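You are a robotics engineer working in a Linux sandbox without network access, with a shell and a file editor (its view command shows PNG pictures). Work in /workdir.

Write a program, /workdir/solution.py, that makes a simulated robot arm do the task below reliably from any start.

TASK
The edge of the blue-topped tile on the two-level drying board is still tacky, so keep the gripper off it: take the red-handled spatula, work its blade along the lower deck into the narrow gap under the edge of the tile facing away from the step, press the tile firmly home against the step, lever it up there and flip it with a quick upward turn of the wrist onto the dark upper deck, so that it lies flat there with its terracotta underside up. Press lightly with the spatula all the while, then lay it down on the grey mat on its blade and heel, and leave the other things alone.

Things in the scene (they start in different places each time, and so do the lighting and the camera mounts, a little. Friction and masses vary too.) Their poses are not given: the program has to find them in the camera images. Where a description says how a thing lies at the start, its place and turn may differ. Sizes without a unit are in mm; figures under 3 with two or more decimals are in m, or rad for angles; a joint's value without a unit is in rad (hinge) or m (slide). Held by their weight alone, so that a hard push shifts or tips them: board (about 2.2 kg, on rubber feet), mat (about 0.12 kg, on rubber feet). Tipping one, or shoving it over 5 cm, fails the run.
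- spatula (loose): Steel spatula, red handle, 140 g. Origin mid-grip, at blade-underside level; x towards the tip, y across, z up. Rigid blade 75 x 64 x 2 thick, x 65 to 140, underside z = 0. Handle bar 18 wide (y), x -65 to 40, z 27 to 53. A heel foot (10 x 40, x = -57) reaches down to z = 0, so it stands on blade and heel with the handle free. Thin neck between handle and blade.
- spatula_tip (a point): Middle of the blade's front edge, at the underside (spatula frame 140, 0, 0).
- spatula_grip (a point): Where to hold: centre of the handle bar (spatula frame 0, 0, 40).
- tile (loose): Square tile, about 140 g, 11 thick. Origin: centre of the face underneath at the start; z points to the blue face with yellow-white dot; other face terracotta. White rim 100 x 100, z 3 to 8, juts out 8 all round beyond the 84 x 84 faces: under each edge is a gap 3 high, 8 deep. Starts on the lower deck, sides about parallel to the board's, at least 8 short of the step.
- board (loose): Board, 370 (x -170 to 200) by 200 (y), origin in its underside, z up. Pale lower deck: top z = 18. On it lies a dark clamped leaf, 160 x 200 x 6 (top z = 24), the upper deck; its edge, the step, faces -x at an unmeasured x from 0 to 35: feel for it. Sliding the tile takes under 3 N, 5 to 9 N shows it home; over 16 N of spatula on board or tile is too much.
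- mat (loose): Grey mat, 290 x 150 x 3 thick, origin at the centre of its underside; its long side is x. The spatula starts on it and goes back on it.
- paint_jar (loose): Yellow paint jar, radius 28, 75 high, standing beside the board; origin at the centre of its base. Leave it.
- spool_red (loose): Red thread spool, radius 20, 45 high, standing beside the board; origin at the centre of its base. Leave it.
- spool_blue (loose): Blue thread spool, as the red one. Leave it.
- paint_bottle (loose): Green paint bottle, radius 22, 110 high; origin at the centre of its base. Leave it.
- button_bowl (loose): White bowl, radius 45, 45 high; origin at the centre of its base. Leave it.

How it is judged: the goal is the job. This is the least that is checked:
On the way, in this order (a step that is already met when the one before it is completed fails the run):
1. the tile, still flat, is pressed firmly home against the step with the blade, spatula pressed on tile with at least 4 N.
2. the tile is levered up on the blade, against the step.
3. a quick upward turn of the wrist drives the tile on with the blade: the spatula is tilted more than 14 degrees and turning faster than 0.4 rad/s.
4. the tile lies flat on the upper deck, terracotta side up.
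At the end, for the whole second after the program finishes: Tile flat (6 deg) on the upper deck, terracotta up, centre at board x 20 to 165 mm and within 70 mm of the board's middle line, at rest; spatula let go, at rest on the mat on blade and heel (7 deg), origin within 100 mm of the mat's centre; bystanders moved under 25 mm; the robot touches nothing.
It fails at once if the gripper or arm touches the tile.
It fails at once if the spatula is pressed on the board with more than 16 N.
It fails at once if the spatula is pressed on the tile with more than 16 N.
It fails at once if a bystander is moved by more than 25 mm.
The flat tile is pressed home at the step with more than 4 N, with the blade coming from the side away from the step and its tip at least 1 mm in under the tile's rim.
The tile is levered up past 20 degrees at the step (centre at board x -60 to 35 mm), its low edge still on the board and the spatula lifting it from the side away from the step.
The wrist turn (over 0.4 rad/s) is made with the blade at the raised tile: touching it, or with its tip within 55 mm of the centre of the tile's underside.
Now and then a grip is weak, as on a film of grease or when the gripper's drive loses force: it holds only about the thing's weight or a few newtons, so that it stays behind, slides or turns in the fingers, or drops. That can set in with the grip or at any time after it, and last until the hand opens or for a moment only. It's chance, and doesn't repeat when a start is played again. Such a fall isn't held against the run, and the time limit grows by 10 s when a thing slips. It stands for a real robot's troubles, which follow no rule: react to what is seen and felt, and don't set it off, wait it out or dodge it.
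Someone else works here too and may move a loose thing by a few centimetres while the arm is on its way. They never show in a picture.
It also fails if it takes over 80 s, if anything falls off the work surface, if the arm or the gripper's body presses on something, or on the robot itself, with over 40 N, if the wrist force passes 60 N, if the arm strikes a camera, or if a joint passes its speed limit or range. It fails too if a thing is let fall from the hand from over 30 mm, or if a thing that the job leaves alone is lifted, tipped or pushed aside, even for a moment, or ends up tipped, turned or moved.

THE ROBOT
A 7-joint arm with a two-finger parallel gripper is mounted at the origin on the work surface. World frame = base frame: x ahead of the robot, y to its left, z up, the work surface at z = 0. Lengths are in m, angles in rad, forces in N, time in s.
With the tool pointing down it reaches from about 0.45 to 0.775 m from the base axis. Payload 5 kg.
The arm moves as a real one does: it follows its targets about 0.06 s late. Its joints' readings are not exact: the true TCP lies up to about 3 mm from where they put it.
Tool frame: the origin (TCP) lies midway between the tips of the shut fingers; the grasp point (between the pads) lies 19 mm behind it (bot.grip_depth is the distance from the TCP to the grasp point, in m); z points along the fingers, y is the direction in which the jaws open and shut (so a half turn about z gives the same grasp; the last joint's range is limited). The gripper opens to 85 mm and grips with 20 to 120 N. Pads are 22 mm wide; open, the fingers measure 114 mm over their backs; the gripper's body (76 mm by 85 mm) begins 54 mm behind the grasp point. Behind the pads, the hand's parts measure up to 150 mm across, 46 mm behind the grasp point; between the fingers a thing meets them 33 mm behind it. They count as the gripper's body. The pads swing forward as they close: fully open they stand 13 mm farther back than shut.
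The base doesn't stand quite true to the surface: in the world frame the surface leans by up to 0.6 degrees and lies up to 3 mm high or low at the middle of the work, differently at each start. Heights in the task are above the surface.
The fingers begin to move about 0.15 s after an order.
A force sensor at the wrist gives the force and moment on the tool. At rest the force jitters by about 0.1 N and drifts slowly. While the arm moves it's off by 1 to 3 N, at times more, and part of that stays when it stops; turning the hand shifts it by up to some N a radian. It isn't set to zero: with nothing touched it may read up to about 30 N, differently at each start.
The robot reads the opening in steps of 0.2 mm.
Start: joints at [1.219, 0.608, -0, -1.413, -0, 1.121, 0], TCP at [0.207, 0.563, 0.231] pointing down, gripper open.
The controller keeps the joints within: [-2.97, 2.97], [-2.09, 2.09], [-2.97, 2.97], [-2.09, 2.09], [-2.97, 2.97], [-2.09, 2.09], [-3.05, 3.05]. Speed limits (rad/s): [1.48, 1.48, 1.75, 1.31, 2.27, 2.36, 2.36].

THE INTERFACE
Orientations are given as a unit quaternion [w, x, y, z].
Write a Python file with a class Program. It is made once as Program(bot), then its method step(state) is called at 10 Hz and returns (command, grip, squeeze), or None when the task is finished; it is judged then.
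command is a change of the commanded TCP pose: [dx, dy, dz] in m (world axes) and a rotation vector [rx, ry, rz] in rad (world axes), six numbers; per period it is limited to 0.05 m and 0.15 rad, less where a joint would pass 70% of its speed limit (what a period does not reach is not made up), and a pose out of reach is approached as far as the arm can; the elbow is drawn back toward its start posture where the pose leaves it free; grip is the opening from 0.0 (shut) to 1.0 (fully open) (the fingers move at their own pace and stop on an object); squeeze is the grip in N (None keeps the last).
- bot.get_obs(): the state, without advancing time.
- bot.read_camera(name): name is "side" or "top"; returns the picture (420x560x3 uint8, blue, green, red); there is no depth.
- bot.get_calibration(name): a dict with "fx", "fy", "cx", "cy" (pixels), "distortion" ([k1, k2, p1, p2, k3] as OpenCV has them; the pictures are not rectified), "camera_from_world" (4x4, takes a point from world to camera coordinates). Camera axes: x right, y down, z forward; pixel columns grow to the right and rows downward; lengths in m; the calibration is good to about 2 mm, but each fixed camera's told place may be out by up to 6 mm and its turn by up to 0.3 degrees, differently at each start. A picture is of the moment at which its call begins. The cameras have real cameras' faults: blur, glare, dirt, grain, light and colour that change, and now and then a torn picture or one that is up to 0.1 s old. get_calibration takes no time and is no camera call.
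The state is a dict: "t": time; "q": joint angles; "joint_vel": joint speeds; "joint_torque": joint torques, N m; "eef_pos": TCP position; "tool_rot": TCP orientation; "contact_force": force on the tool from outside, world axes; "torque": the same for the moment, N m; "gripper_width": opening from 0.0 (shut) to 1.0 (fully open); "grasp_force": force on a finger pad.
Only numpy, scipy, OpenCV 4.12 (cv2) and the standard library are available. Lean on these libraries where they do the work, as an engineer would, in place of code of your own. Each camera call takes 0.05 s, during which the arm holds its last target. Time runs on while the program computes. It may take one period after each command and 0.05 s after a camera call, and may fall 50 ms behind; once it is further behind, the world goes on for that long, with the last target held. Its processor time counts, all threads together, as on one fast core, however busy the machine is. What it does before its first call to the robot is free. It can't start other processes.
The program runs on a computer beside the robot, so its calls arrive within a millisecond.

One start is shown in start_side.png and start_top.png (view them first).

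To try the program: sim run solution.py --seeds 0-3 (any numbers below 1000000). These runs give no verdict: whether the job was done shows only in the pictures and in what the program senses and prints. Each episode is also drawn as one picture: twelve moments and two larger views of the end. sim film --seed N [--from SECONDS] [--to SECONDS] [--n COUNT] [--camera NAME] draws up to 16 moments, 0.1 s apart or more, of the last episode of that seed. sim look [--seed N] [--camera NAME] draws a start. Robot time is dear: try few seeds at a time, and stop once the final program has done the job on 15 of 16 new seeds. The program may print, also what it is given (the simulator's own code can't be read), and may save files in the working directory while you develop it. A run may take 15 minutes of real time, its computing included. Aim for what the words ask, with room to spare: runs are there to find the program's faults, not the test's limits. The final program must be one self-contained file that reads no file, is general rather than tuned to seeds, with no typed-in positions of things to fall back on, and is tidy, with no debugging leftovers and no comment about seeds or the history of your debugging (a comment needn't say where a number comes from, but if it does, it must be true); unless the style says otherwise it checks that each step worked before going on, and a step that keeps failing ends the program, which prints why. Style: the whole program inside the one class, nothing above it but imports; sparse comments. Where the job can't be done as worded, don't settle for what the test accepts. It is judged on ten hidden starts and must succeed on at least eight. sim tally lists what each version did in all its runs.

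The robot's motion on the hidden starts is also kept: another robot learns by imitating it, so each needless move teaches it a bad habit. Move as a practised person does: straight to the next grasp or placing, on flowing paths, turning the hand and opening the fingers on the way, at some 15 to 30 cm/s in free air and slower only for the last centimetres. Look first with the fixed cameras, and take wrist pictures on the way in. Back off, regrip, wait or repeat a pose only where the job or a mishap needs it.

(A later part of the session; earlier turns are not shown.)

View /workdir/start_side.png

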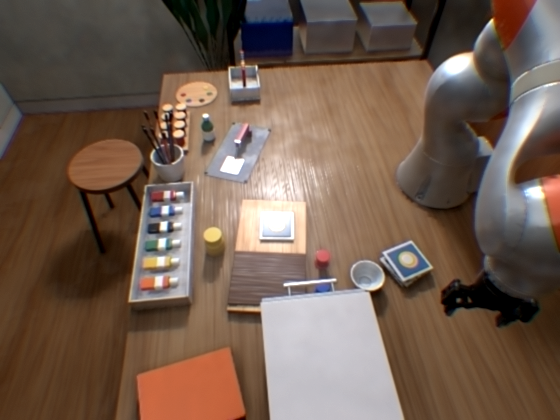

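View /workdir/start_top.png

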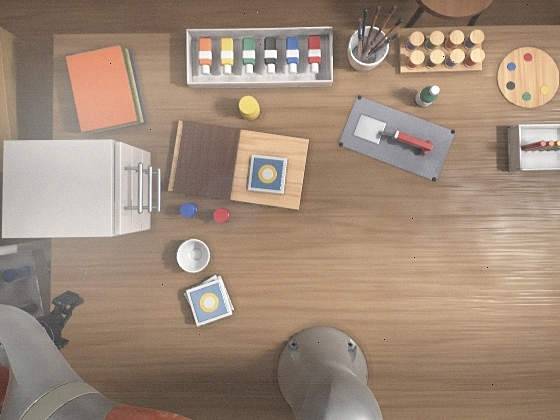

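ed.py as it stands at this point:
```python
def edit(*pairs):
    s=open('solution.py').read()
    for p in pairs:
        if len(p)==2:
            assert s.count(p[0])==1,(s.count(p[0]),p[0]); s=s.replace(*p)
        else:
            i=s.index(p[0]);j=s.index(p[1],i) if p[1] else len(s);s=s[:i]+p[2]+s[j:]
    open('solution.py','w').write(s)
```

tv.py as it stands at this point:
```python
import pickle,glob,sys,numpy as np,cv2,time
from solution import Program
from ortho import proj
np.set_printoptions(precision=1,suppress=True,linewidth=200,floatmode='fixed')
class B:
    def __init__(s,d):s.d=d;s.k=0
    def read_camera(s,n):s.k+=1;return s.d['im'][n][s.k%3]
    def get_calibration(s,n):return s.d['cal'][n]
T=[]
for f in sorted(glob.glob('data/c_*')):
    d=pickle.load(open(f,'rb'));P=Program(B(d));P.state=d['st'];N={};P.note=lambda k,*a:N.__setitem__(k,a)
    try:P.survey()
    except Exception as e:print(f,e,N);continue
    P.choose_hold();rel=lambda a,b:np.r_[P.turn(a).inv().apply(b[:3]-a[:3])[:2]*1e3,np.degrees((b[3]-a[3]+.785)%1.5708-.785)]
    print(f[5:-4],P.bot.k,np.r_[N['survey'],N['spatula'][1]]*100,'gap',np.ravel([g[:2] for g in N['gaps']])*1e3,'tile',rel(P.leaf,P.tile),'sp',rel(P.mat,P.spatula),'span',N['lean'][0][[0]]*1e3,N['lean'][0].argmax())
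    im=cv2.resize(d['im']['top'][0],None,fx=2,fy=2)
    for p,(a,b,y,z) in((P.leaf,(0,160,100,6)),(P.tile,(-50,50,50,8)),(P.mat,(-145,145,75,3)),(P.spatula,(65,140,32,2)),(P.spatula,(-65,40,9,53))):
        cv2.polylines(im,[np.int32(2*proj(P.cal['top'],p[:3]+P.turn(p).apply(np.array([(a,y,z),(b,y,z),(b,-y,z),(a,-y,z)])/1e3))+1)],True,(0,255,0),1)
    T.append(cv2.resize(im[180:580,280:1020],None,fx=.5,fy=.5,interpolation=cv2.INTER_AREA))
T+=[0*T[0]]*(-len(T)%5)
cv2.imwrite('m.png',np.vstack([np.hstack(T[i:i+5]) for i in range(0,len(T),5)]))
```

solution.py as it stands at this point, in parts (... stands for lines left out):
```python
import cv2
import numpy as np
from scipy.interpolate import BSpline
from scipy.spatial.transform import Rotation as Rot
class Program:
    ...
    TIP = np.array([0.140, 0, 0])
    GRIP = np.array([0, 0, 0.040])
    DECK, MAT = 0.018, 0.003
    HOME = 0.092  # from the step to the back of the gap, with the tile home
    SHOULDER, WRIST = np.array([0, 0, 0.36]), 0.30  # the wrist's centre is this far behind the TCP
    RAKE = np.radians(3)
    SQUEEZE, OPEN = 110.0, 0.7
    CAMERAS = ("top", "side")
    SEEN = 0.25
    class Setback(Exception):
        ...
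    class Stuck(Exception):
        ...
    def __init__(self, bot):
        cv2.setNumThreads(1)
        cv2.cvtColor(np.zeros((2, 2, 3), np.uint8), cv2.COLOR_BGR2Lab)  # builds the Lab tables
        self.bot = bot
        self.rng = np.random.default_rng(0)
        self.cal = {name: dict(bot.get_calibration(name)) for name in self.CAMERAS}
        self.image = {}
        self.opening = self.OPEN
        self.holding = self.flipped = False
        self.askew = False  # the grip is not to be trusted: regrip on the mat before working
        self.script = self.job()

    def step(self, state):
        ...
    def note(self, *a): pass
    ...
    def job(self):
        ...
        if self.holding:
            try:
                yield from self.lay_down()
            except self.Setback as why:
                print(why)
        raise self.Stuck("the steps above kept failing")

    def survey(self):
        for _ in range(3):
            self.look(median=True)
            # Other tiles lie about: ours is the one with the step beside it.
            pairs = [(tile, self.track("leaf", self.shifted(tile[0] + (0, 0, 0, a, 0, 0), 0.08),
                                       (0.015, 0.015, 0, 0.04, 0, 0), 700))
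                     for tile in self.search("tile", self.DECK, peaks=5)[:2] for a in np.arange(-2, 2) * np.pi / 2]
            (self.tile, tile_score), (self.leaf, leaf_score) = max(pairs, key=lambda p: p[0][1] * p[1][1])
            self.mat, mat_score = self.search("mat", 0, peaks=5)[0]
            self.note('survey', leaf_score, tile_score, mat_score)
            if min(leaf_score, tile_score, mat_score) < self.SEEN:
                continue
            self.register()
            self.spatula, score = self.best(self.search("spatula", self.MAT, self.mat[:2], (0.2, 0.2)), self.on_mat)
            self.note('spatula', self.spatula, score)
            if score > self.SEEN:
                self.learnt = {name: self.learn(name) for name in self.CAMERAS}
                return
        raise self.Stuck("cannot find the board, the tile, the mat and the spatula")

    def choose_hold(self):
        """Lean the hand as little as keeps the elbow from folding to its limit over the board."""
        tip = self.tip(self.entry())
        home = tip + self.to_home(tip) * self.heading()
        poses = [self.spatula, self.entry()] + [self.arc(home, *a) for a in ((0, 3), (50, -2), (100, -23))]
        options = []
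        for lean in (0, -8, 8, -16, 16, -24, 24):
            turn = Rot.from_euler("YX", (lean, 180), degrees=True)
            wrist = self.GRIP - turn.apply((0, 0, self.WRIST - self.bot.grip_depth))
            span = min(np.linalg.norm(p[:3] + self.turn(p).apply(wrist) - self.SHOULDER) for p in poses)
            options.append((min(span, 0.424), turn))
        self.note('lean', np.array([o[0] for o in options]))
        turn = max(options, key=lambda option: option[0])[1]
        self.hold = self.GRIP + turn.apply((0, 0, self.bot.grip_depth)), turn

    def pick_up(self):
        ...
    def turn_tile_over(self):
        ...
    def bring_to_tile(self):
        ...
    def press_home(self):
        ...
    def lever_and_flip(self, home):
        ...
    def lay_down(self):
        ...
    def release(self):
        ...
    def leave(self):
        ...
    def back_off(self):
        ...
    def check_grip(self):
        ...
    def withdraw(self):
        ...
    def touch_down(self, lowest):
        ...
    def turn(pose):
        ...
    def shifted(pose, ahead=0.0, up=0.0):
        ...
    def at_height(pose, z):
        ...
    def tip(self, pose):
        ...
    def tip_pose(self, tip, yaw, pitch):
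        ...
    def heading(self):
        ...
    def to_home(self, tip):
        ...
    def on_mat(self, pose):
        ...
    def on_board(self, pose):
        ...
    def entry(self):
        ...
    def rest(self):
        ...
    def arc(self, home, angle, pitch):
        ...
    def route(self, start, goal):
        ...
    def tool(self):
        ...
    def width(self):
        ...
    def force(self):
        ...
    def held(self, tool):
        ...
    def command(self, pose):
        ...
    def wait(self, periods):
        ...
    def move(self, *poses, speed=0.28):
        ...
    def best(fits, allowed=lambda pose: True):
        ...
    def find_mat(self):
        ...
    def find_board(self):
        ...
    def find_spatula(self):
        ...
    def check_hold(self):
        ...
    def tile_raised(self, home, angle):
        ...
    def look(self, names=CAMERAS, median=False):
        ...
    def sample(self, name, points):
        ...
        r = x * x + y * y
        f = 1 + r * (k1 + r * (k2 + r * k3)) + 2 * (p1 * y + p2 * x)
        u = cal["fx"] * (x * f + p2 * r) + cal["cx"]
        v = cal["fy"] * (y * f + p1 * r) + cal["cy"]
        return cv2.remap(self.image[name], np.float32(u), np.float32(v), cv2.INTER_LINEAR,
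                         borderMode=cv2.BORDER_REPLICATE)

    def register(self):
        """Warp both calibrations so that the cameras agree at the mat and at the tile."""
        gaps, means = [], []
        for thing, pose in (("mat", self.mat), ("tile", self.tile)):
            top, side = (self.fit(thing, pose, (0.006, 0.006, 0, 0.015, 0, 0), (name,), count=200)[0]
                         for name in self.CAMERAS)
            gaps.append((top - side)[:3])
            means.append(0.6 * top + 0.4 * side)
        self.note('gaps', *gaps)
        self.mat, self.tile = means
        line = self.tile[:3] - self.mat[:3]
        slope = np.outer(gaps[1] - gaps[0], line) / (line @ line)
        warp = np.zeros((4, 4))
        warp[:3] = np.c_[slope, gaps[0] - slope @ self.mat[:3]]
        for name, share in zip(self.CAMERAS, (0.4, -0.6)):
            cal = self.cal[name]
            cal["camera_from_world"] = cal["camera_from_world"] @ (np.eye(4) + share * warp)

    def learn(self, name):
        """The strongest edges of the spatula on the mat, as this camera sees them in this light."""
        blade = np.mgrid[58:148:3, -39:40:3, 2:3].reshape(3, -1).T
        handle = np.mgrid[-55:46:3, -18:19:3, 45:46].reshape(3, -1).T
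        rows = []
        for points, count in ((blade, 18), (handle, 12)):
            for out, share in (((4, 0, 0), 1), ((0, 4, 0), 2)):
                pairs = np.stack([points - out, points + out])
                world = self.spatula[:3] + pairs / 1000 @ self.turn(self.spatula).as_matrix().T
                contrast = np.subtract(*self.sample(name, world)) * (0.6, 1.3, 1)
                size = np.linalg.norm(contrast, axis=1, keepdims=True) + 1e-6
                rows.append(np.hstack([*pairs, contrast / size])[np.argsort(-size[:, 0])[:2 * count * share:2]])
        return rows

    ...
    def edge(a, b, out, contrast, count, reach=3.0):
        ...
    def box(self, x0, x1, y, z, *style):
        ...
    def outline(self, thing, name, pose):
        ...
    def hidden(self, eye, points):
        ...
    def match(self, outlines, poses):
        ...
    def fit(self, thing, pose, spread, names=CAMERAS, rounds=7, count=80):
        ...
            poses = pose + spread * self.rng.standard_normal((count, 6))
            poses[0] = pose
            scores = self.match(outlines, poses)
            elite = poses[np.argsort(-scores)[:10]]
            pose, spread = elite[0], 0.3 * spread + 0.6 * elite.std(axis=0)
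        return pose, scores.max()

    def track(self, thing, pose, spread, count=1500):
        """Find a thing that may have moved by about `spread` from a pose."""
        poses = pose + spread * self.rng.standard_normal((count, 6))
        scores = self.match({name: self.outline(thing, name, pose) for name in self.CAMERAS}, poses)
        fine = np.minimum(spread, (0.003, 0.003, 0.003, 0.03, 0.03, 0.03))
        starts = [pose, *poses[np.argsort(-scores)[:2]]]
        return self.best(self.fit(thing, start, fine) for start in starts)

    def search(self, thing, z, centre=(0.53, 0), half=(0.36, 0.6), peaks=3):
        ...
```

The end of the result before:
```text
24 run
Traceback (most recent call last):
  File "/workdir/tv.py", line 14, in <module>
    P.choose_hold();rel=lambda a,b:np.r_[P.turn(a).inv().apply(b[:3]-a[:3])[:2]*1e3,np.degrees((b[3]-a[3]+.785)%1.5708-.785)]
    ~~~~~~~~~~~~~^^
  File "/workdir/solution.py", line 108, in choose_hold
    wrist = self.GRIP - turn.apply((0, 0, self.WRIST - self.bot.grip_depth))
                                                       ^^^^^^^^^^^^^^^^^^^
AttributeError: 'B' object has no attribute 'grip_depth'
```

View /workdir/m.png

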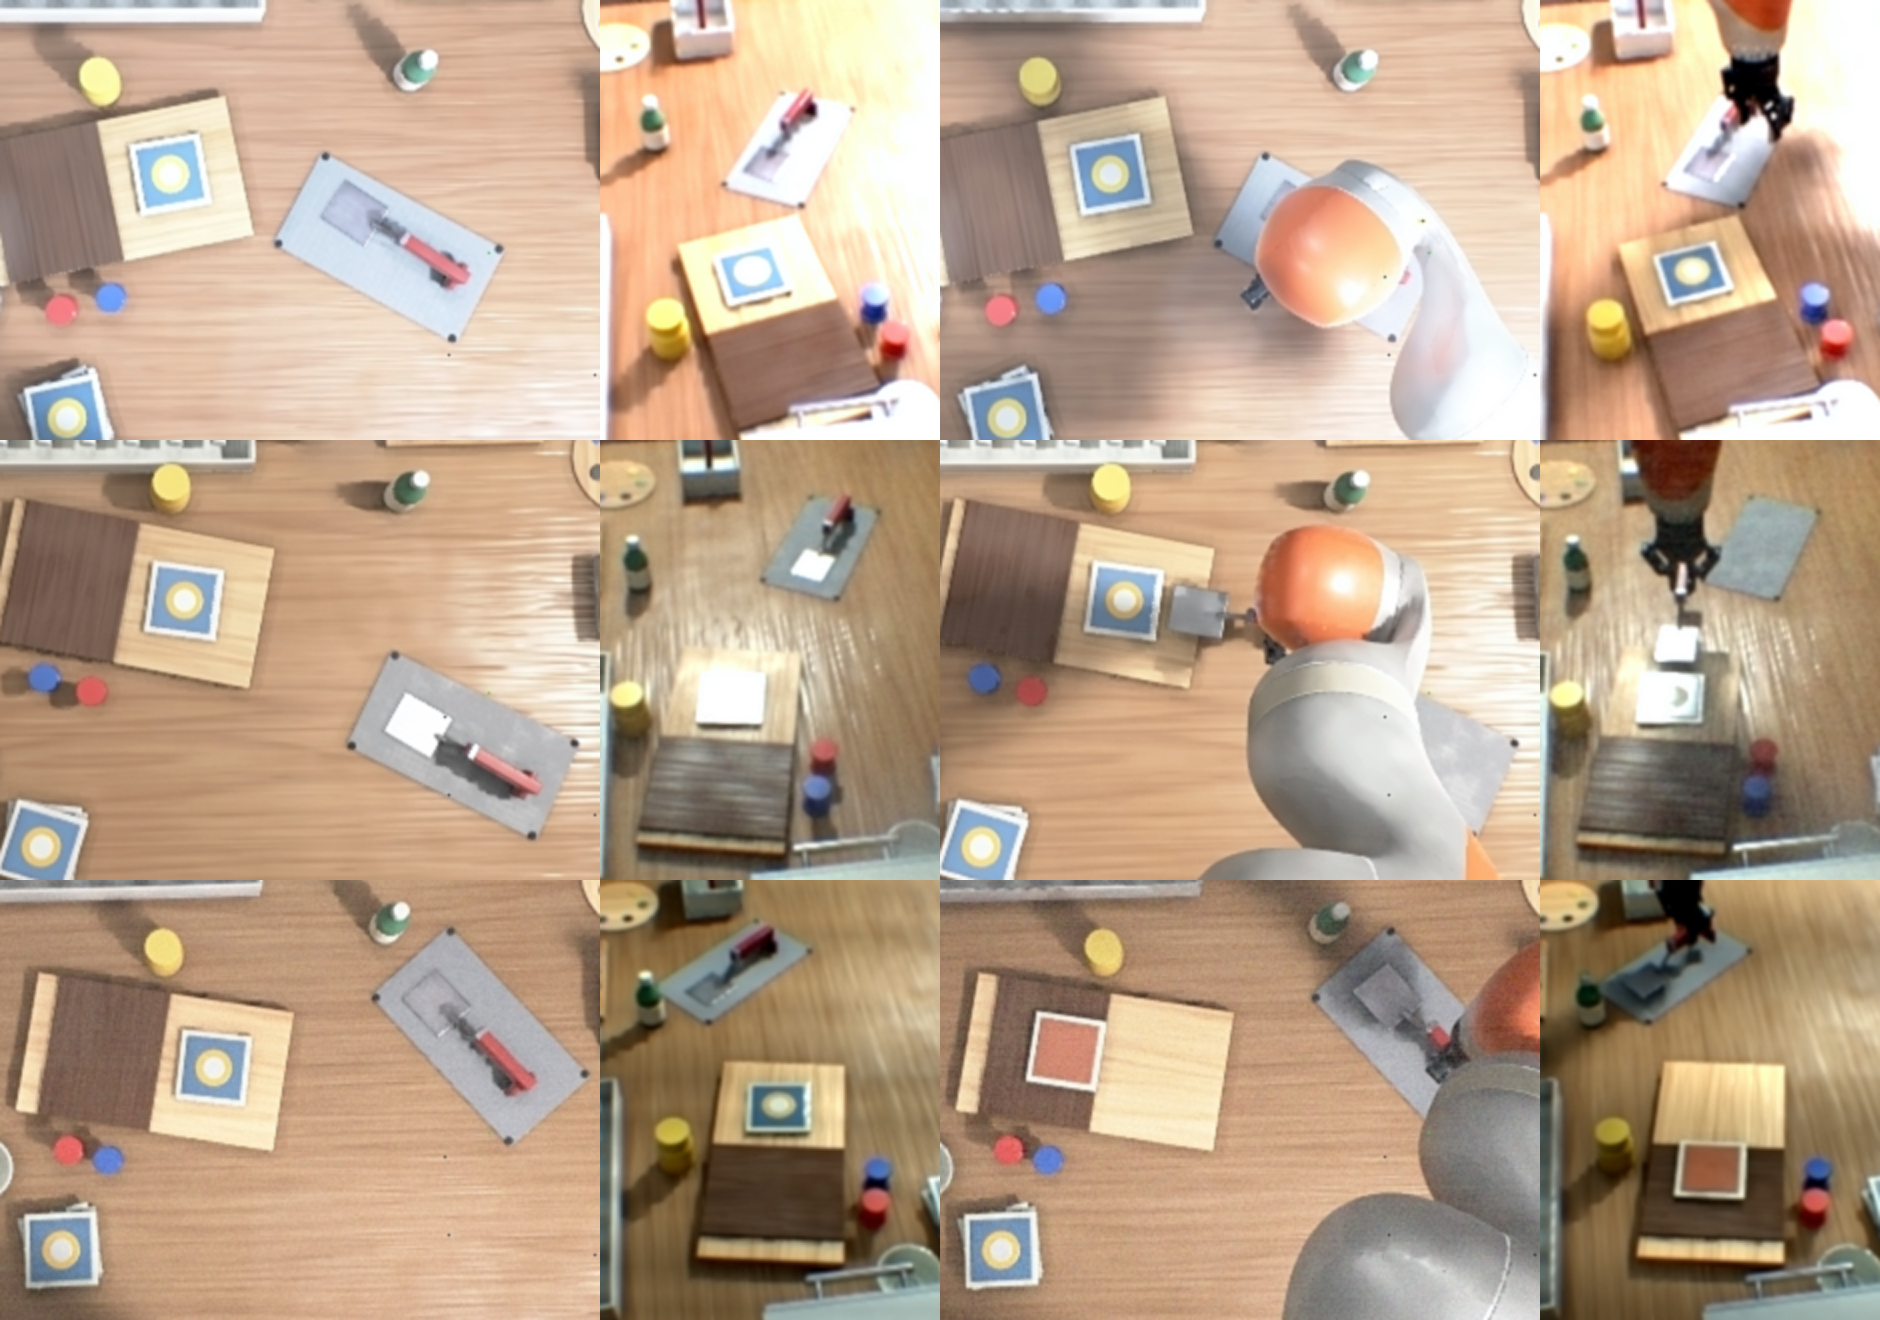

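```bash
cd /workdir; sed -i 's/^class B:/class B:\n    grip_depth=.0187/' tv.py; python3 tv.py
```

```text
c_13467 6 [55.7 49.3 55.7 64.3] gap [-4.5 -3.9 -3.0 -8.0] tile [-81.7  15.7   2.2] sp [-32.1  12.7   4.9] span [424.0] 0
c_13682 6 [40.1 56.4 56.1 65.8] gap [ 4.3 13.3  2.1 10.0] tile [-74.7  10.8  -3.2] sp [-22.3  13.6  -4.4] span [424.0] 0
c_1469 6 [55.1 55.2 59.5 63.9] gap [-3.4  5.2 -3.4  2.6] tile [-77.2   5.9  -0.8] sp [-37.6  -3.8   2.5] span [424.0] 0
c_1949 6 [46.7 53.2 54.2 51.6] gap [ 5.8  9.0  4.3 10.3] tile [-98.6  10.8   1.1] sp [-19.1  -2.3   1.7] span [424.0] 0
c_21746 6 [51.6 58.2 51.7 62.1] gap [-6.9 13.3 -6.2  6.0] tile [-79.7 -13.5  -2.9] sp [-21.1 -11.2   6.3] span [424.0] 0
c_22359 6 [59.1 70.0 67.1 55.9] gap [-2.7 -3.0 -2.9 -2.3] tile [-72.1 -20.5   0.2] sp [-31.3  -0.7   6.8] span [424.0] 0
c_22972 6 [45.0 59.3 61.6 54.5] gap [ -0.9  -8.5  -0.9 -11.0] tile [-85.0  -8.4  -0.0] sp [-33.9  10.2   4.4] span [424.0] 0
c_25911 6 [46.0 35.4 50.2 68.6] gap [-12.2  19.1  -8.7 -14.4] tile [-71.4  14.7  -2.7] sp [-17.0   8.7   2.1] span [424.0] 0
c_3193 6 [57.7 65.9 57.5 65.3] gap [-6.9  0.9 -5.1 -1.7] tile [-89.7 -12.9   3.1] sp [-18.5  -0.5  -2.7] span [424.0] 0
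c_33970 6 [51.5 50.9 58.9 55.2] gap [ 1.4 -8.7  3.6 -9.4] tile [-56.8  11.9  -1.2] sp [-22.6   4.7  -3.2] span [424.0] 0
c_38163 6 [65.2 67.4 58.8 65.2] gap [3.4 6.8 4.1 4.1] tile [-95.0 -14.9  -0.3] sp [-29.7   2.8   3.2] span [424.0] 0
c_40892 6 [54.1 50.5 56.5 64.0] gap [  1.2 -14.3  -0.7 -15.0] tile [-93.1 -13.7   0.2] sp [-36.0   7.3   6.7] span [424.0] 0
c_42455 6 [58.8 55.5 58.2 62.3] gap [ -5.8 -11.9  -3.4  -9.7] tile [-84.9 -12.0  -2.2] sp [-26.1  -3.5   6.5] span [424.0] 0
c_44704 6 [49.7 67.2 64.2 62.7] gap [-5.3 -0.4 -5.3  1.0] tile [-92.0 -19.1   1.8] sp [-16.9  -5.2  -6.4] span [424.0] 0
c_53089 6 [53.4 62.3 58.6 72.4] gap [ -4.7 -11.0  -4.2  -9.3] tile [-94.2  -5.7   2.5] sp [-25.8   0.9  -4.6] span [424.0] 0
c_54683 6 [57.7 64.6 60.7 68.6] gap [-2.7 -3.1 -1.7 -0.2] tile [-90.6   6.4  -1.6] sp [-18.2 -15.4   6.5] span [424.0] 0
c_57277 6 [45.0 64.5 59.3 45.1] gap [-5.6  5.9 -3.9  6.6] tile [-84.3  -6.3   1.2] sp [-18.7 -13.6   6.9] span [424.0] 0
c_58284 6 [43.7 73.8 70.6 67.3] gap [-1.0 -4.0 -2.4 -3.4] tile [-100.3    6.5   -0.1] sp [-15.7   8.4  -6.3] span [424.0] 0
c_58459 6 [62.9 70.1 64.0 59.3] gap [3.4 5.6 3.6 5.4] tile [-103.6   -2.5   -2.3] sp [-36.8   8.2  -3.2] span [424.0] 0
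c_5951 6 [52.1 67.8 60.9 61.5] gap [0.5 5.2 0.7 4.8] tile [-66.6  -1.3   3.6] sp [-28.8   8.9   0.4] span [424.0] 0
c_60089 6 [30.2 45.1 52.2 48.4] gap [-12.5   1.9 -11.9  -0.3] tile [-69.9  -8.4   1.4] sp [-34.4 -12.4   3.1] span [412.9] 4
c_60443 6 [55.5 54.5 60.0 69.6] gap [ 5.0 10.6  4.1 10.9] tile [-95.1  14.9   2.5] sp [-27.0  11.6   5.8] span [424.0] 0
c_61468 12 [34.9 40.0 54.0 54.3] gap [-16.1 -14.0 -13.5 -11.8] tile [-83.2  -6.9  -0.7] sp [-31.3   8.5   2.2] span [424.0] 0
c_63724 6 [59.4 72.7 59.7 69.8] gap [-0.8  6.5 -1.3  1.8] tile [-85.6 -16.2   1.8] sp [-29.9   7.2   2.2] span [424.0] 0
c_71864 6 [60.8 41.6 57.0 69.1] gap [-5.8 -9.1 -4.3 -8.2] tile [-88.1   4.0   2.4] sp [-39.2   9.8  -2.9] span [424.0] 0
c_74198 6 [53.9 65.8 61.2 51.0] gap [ -0.8 -11.6  -1.4  -7.3] tile [-80.3 -16.9  -4.1] sp [-17.3 -13.7   3.4] span [424.0] 0
c_75752 6 [59.2 56.1 59.4 65.3] gap [ 2.0 -0.9  0.6 -6.6] tile [-74.9  -0.9   1.3] sp [-27.0   6.2  -2.6] span [424.0] 0
c_76572 6 [53.9 62.6 60.8 67.2] gap [ 6.0 -1.6  6.9 -1.8] tile [-89.5   4.1   0.8] sp [-40.3   6.0   4.9] span [424.0] 0
c_76810 6 [50.8 68.2 62.4 63.2] gap [-2.5 -5.3 -3.5 -5.2] tile [-88.0  -2.1   4.9] sp [-38.3  -6.6   5.1] span [424.0] 0
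c_80886 6 [51.6 63.3 67.0 55.8] gap [-4.3 -3.7 -2.7 -2.4] tile [-87.0  -3.9   0.1] sp [-38.0 -11.0  -5.1] span [424.0] 0
c_82832 6 [57.6 53.9 59.0 50.2] gap [2.3 6.0 1.4 1.4] tile [-100.1   -6.5    0.9] sp [-22.7  11.7   5.7] span [424.0] 0
c_94767 6 [61.0 65.6 64.6 46.9] gap [-3.1  9.2 -3.4  7.8] tile [-81.9  14.4   1.5] sp [-21.0  -7.7  -5.0] span [424.0] 0
c_96035 6 [56.1 66.1 57.2 63.4] gap [-8.7 -1.0 -6.9 -3.5] tile [-106.9   11.3   -2.6] sp [-30.2  -4.4  -3.4] span [424.0] 0
c_97182 6 [25.2 31.1 50.9 62.5] gap [11.2 15.4  9.9 11.7] tile [-90.5 -19.8   7.2] sp [-35.0  -7.2  -0.0] span [424.0] 0
c_97801 6 [54.9 55.6 58.7 66.2] gap [-0.9 -9.3  0.5 -9.5] tile [-76.4  -2.8  -0.7] sp [-17.0   7.4   4.4] span [424.0] 0
c_98630 6 [56.1 73.3 66.9 48.6] gap [-4.8 -0.8 -3.0 -2.7] tile [-66.7 -14.1   2.7] sp [-34.8  11.7  -4.8] span [424.0] 0
```

```bash
cd /workdir; python3 - <<'E'
from ed import edit
edit(
('''    def survey(self):''','''    def choose_hold''','''    def survey(self):
        for _ in range(4):
            self.cal = {name: dict(self.bot.get_calibration(name)) for name in self.CAMERAS}
            self.look(median=True)
            self.mat = self.register("mat", self.search("mat", 0, peaks=5)[0][0], 0.01)
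            # Other tiles lie about: ours is the one with the step beside it.
            pairs = [(tile, self.track("leaf", self.shifted(tile[0] + (0, 0, 0, a, 0, 0), 0.08),
                                       (0.015, 0.015, 0, 0.04, 0, 0), 700))
                     for tile in self.search("tile", self.DECK, peaks=6)[:2] for a in np.arange(-2, 2) * np.pi / 2]
            (tile, tile_score), (self.leaf, leaf_score) = max(pairs, key=lambda pair: pair[0][1] * pair[1][1] ** 2)
            self.tile = self.register("tile", tile, 0.003, self.mat[:3])
            self.spatula, score = self.best(self.search("spatula", self.MAT, self.mat[:2], (0.2, 0.2)), self.on_mat)
            self.note('survey', leaf_score, tile_score, score)
            if min(leaf_score, tile_score, score) > self.SEEN:
                self.learnt = {name: self.learn(name) for name in self.CAMERAS}
                return
        raise self.Stuck("cannot find the board, the tile, the mat and the spatula")

'''),
('''        self.cal = {name: dict(bot.get_calibration(name)) for name in self.CAMERAS}
''',''),
('''    def register(self):''','''    def learn(''','''    def register(self, thing, pose, doubt, pinned=None):
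        """Warp the calibrations to agree on a thing, leaving a pinned point as it is; returns the pose."""
        top, side = (self.track(thing, pose, (doubt, doubt, 0, 0.02, 0, 0), 800, (name,))[0] for name in self.CAMERAS)
        self.note('gap ' + thing, (top - side)[:2])
        ramp = np.array([0, 0, 0, 1.0])
        if pinned is not None:
            line = pose[:3] - pinned
            ramp = np.r_[line, -line @ pinned] / (line @ line)
        warp = np.outer(np.r_[top[:2] - side[:2], 0, 0], ramp)
        for cal, share in zip(self.cal.values(), (0.4, -0.6)):
            cal["camera_from_world"] = cal["camera_from_world"] @ (np.eye(4) + share * warp)
        return 0.6 * top + 0.4 * side

'''),
('count=1500):','count=1500, names=CAMERAS):'),
('pose) for name in self.CAMERAS}, poses)','pose) for name in names}, poses)'),
('self.fit(thing, start, fine)','self.fit(thing, start, fine, names)'),
)
E
sed -i "s/np.r_\[N\['survey'\],N\['spatula'\]\[1\]\]/np.r_[N['survey']]/; s/np.ravel(\[g\[:2\] for g in N\['gaps'\]\])/np.r_[N['gap mat'][0],N['gap tile'][0]]/" tv.py; python3 tv.py
```

View /workdir/m.png

```text
c_13467 6 [62.1 55.2 64.3] gap [-4.6 -3.8  1.4 -4.2] tile [-83.7  15.3   1.8] sp [-32.0  12.8   4.8] span [424.0] 0
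c_13682 6 [43.4 71.3 65.8] gap [ 4.0 13.4 -1.9 -3.4] tile [-73.7  11.5  -3.3] sp [-22.0  13.5  -4.5] span [424.0] 0
c_1469 6 [58.0 56.3 63.9] gap [-3.7  5.4  0.4 -2.9] tile [-78.2   5.1  -1.0] sp [-37.6  -4.0   2.6] span [424.0] 0
c_1949 6 [53.1 70.3 51.6] gap [ 5.9  9.4 -1.7  0.9] tile [-99.3  11.5   1.3] sp [-18.9  -2.4   1.8] span [424.0] 0
c_21746 6 [56.6 59.8 62.1] gap [-6.9 13.2  0.9 -7.1] tile [-78.0 -14.5  -2.2] sp [-21.1 -11.2   6.3] span [424.0] 0
c_22359 6 [60.4 71.1 56.0] gap [-3.2 -3.0  0.5  0.7] tile [-71.9 -20.7   0.4] sp [-31.3  -0.8   6.9] span [424.0] 0
c_22972 6 [55.2 72.8 54.4] gap [-1.0 -8.8  0.2 -2.3] tile [-87.4  -7.6  -0.2] sp [-34.1  10.5   4.3] span [424.0] 0
c_25911 6 [52.6 71.6 71.2] gap [-12.4  19.2  -1.9  -4.7] tile [-79.2  15.4  -3.6] sp [-18.1   8.6   1.7] span [424.0] 0
c_3193 6 [59.1 67.7 65.4] gap [-6.7  1.6  1.6 -3.2] tile [-89.4 -13.3   3.0] sp [-18.5  -0.7  -2.6] span [424.0] 0
c_33970 6 [58.5 66.2 55.2] gap [ 1.4 -8.6  2.4 -0.9] tile [-63.2  12.0  -1.2] sp [-22.5   5.0  -3.4] span [424.0] 0
c_38163 6 [63.6 70.1 65.2] gap [ 3.2  6.6  0.8 -2.5] tile [-96.1 -15.1  -0.7] sp [-29.6   2.6   3.4] span [424.0] 0
c_40892 6 [65.8 66.5 63.9] gap [  1.0 -14.4  -1.7  -0.5] tile [-98.8 -14.0   0.6] sp [-36.0   7.4   6.6] span [424.0] 0
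c_42455 6 [59.6 69.0 62.3] gap [ -5.7 -11.9   2.2   2.1] tile [-84.7 -13.5  -1.7] sp [-26.0  -3.6   6.7] span [424.0] 0
c_44704 6 [53.5 70.1 62.7] gap [-5.4 -0.5  0.2  1.4] tile [-91.7 -19.0   2.0] sp [-16.9  -5.1  -6.4] span [424.0] 0
c_53089 6 [62.1 76.1 72.4] gap [ -4.7 -10.9   0.3   1.7] tile [-95.5  -6.3   1.8] sp [-26.1   0.6  -4.6] span [424.0] 0
c_54683 6 [57.7 64.8 68.9] gap [-2.3 -1.4  0.9  1.1] tile [-90.3   6.2  -1.4] sp [-17.7 -15.5   6.6] span [424.0] 0
c_57277 6 [51.5 70.6 44.8] gap [-5.8  5.6  1.9  1.0] tile [-83.9  -6.0   0.6] sp [-18.6 -13.3   6.8] span [424.0] 0
c_58284 6 [47.5 75.3 67.3] gap [-0.9 -4.3 -1.6  0.9] tile [-99.5   5.5   0.2] sp [-15.4   8.7  -6.3] span [424.0] 0
c_58459 6 [59.0 74.6 59.3] gap [ 3.6  5.8 -0.0 -0.5] tile [-104.2   -1.5   -2.3] sp [-36.9   8.0  -3.1] span [424.0] 0
c_5951 6 [51.5 70.2 61.6] gap [ 0.5  5.4  0.3 -0.6] tile [-67.0  -0.2   3.1] sp [-28.7   8.8   0.5] span [424.0] 0
c_60089 6 [45.7 63.0 48.4] gap [-12.7   1.7   0.8  -1.9] tile [-67.6 -16.6   2.9] sp [-34.6 -12.6   3.2] span [408.1] 6
c_60443 6 [61.0 72.8 69.6] gap [ 5.0 10.5 -0.9  0.3] tile [-95.3  13.8   2.7] sp [-27.0  11.5   5.8] span [424.0] 0
c_61468 6 [62.4 68.4 54.5] gap [-16.4 -13.7   2.8   2.3] tile [-84.7  -3.5  -2.4] sp [-31.4   8.4   2.2] span [424.0] 0
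c_63724 6 [57.8 70.4 69.8] gap [-0.8  6.5 -0.5 -4.7] tile [-85.6 -16.8   1.8] sp [-29.9   7.2   2.2] span [424.0] 0
c_71864 6 [67.7 54.6 69.1] gap [-5.9 -9.0  1.5  0.7] tile [-88.4   4.0   2.5] sp [-39.2   9.9  -2.9] span [424.0] 0
c_74198 6 [56.5 69.7 50.9] gap [ -0.6 -11.7  -0.5   4.5] tile [-80.3 -16.5  -4.6] sp [-17.5 -13.8   3.4] span [424.0] 0
c_75752 6 [59.8 57.6 65.3] gap [ 2.1 -0.9 -1.5 -5.7] tile [-74.8  -0.7   1.4] sp [-27.1   6.3  -2.5] span [424.0] 0
c_76572 6 [57.8 67.5 67.2] gap [ 5.7 -1.6  1.2 -0.1] tile [-89.8   2.5  -0.8] sp [-40.0   6.1   5.0] span [424.0] 0
c_76810 6 [57.7 72.1 63.3] gap [-2.2 -5.4 -1.5  0.1] tile [-89.1  -0.7   3.6] sp [-38.2  -6.8   5.2] span [424.0] 0
c_80886 6 [55.8 64.5 55.7] gap [-4.2 -3.6  1.4  1.3] tile [-86.7  -1.8  -0.5] sp [-37.8 -11.6  -4.9] span [424.0] 0
c_82832 6 [56.9 52.3 50.1] gap [ 2.6  6.2 -1.1 -4.6] tile [-100.1   -5.9    0.5] sp [-23.1  11.4   5.7] span [424.0] 0
c_94767 6 [64.9 74.5 46.7] gap [-3.4  8.6 -0.1 -0.5] tile [-82.1  13.8   1.8] sp [-21.2  -8.0  -5.0] span [424.0] 0
c_96035 6 [62.9 71.9 63.4] gap [-8.5 -1.0  1.5 -2.4] tile [-107.0   12.0   -2.0] sp [-30.5  -4.6  -3.3] span [424.0] 0
c_97182 6 [63.5 62.3 62.3] gap [11.3 15.3  0.4 -2.3] tile [-90.4  15.3   0.6] sp [-34.9  -7.1  -0.1] span [424.0] 0
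c_97801 6 [64.2 66.2 66.3] gap [-0.8 -8.6  1.5 -1.1] tile [-75.9  -2.4  -0.9] sp [-16.8   7.3   4.6] span [424.0] 0
c_98630 6 [58.6 74.3 48.7] gap [-4.7 -0.9  1.7 -1.8] tile [-66.3 -13.5   3.7] sp [-34.7  12.0  -5.0] span [424.0] 0
```

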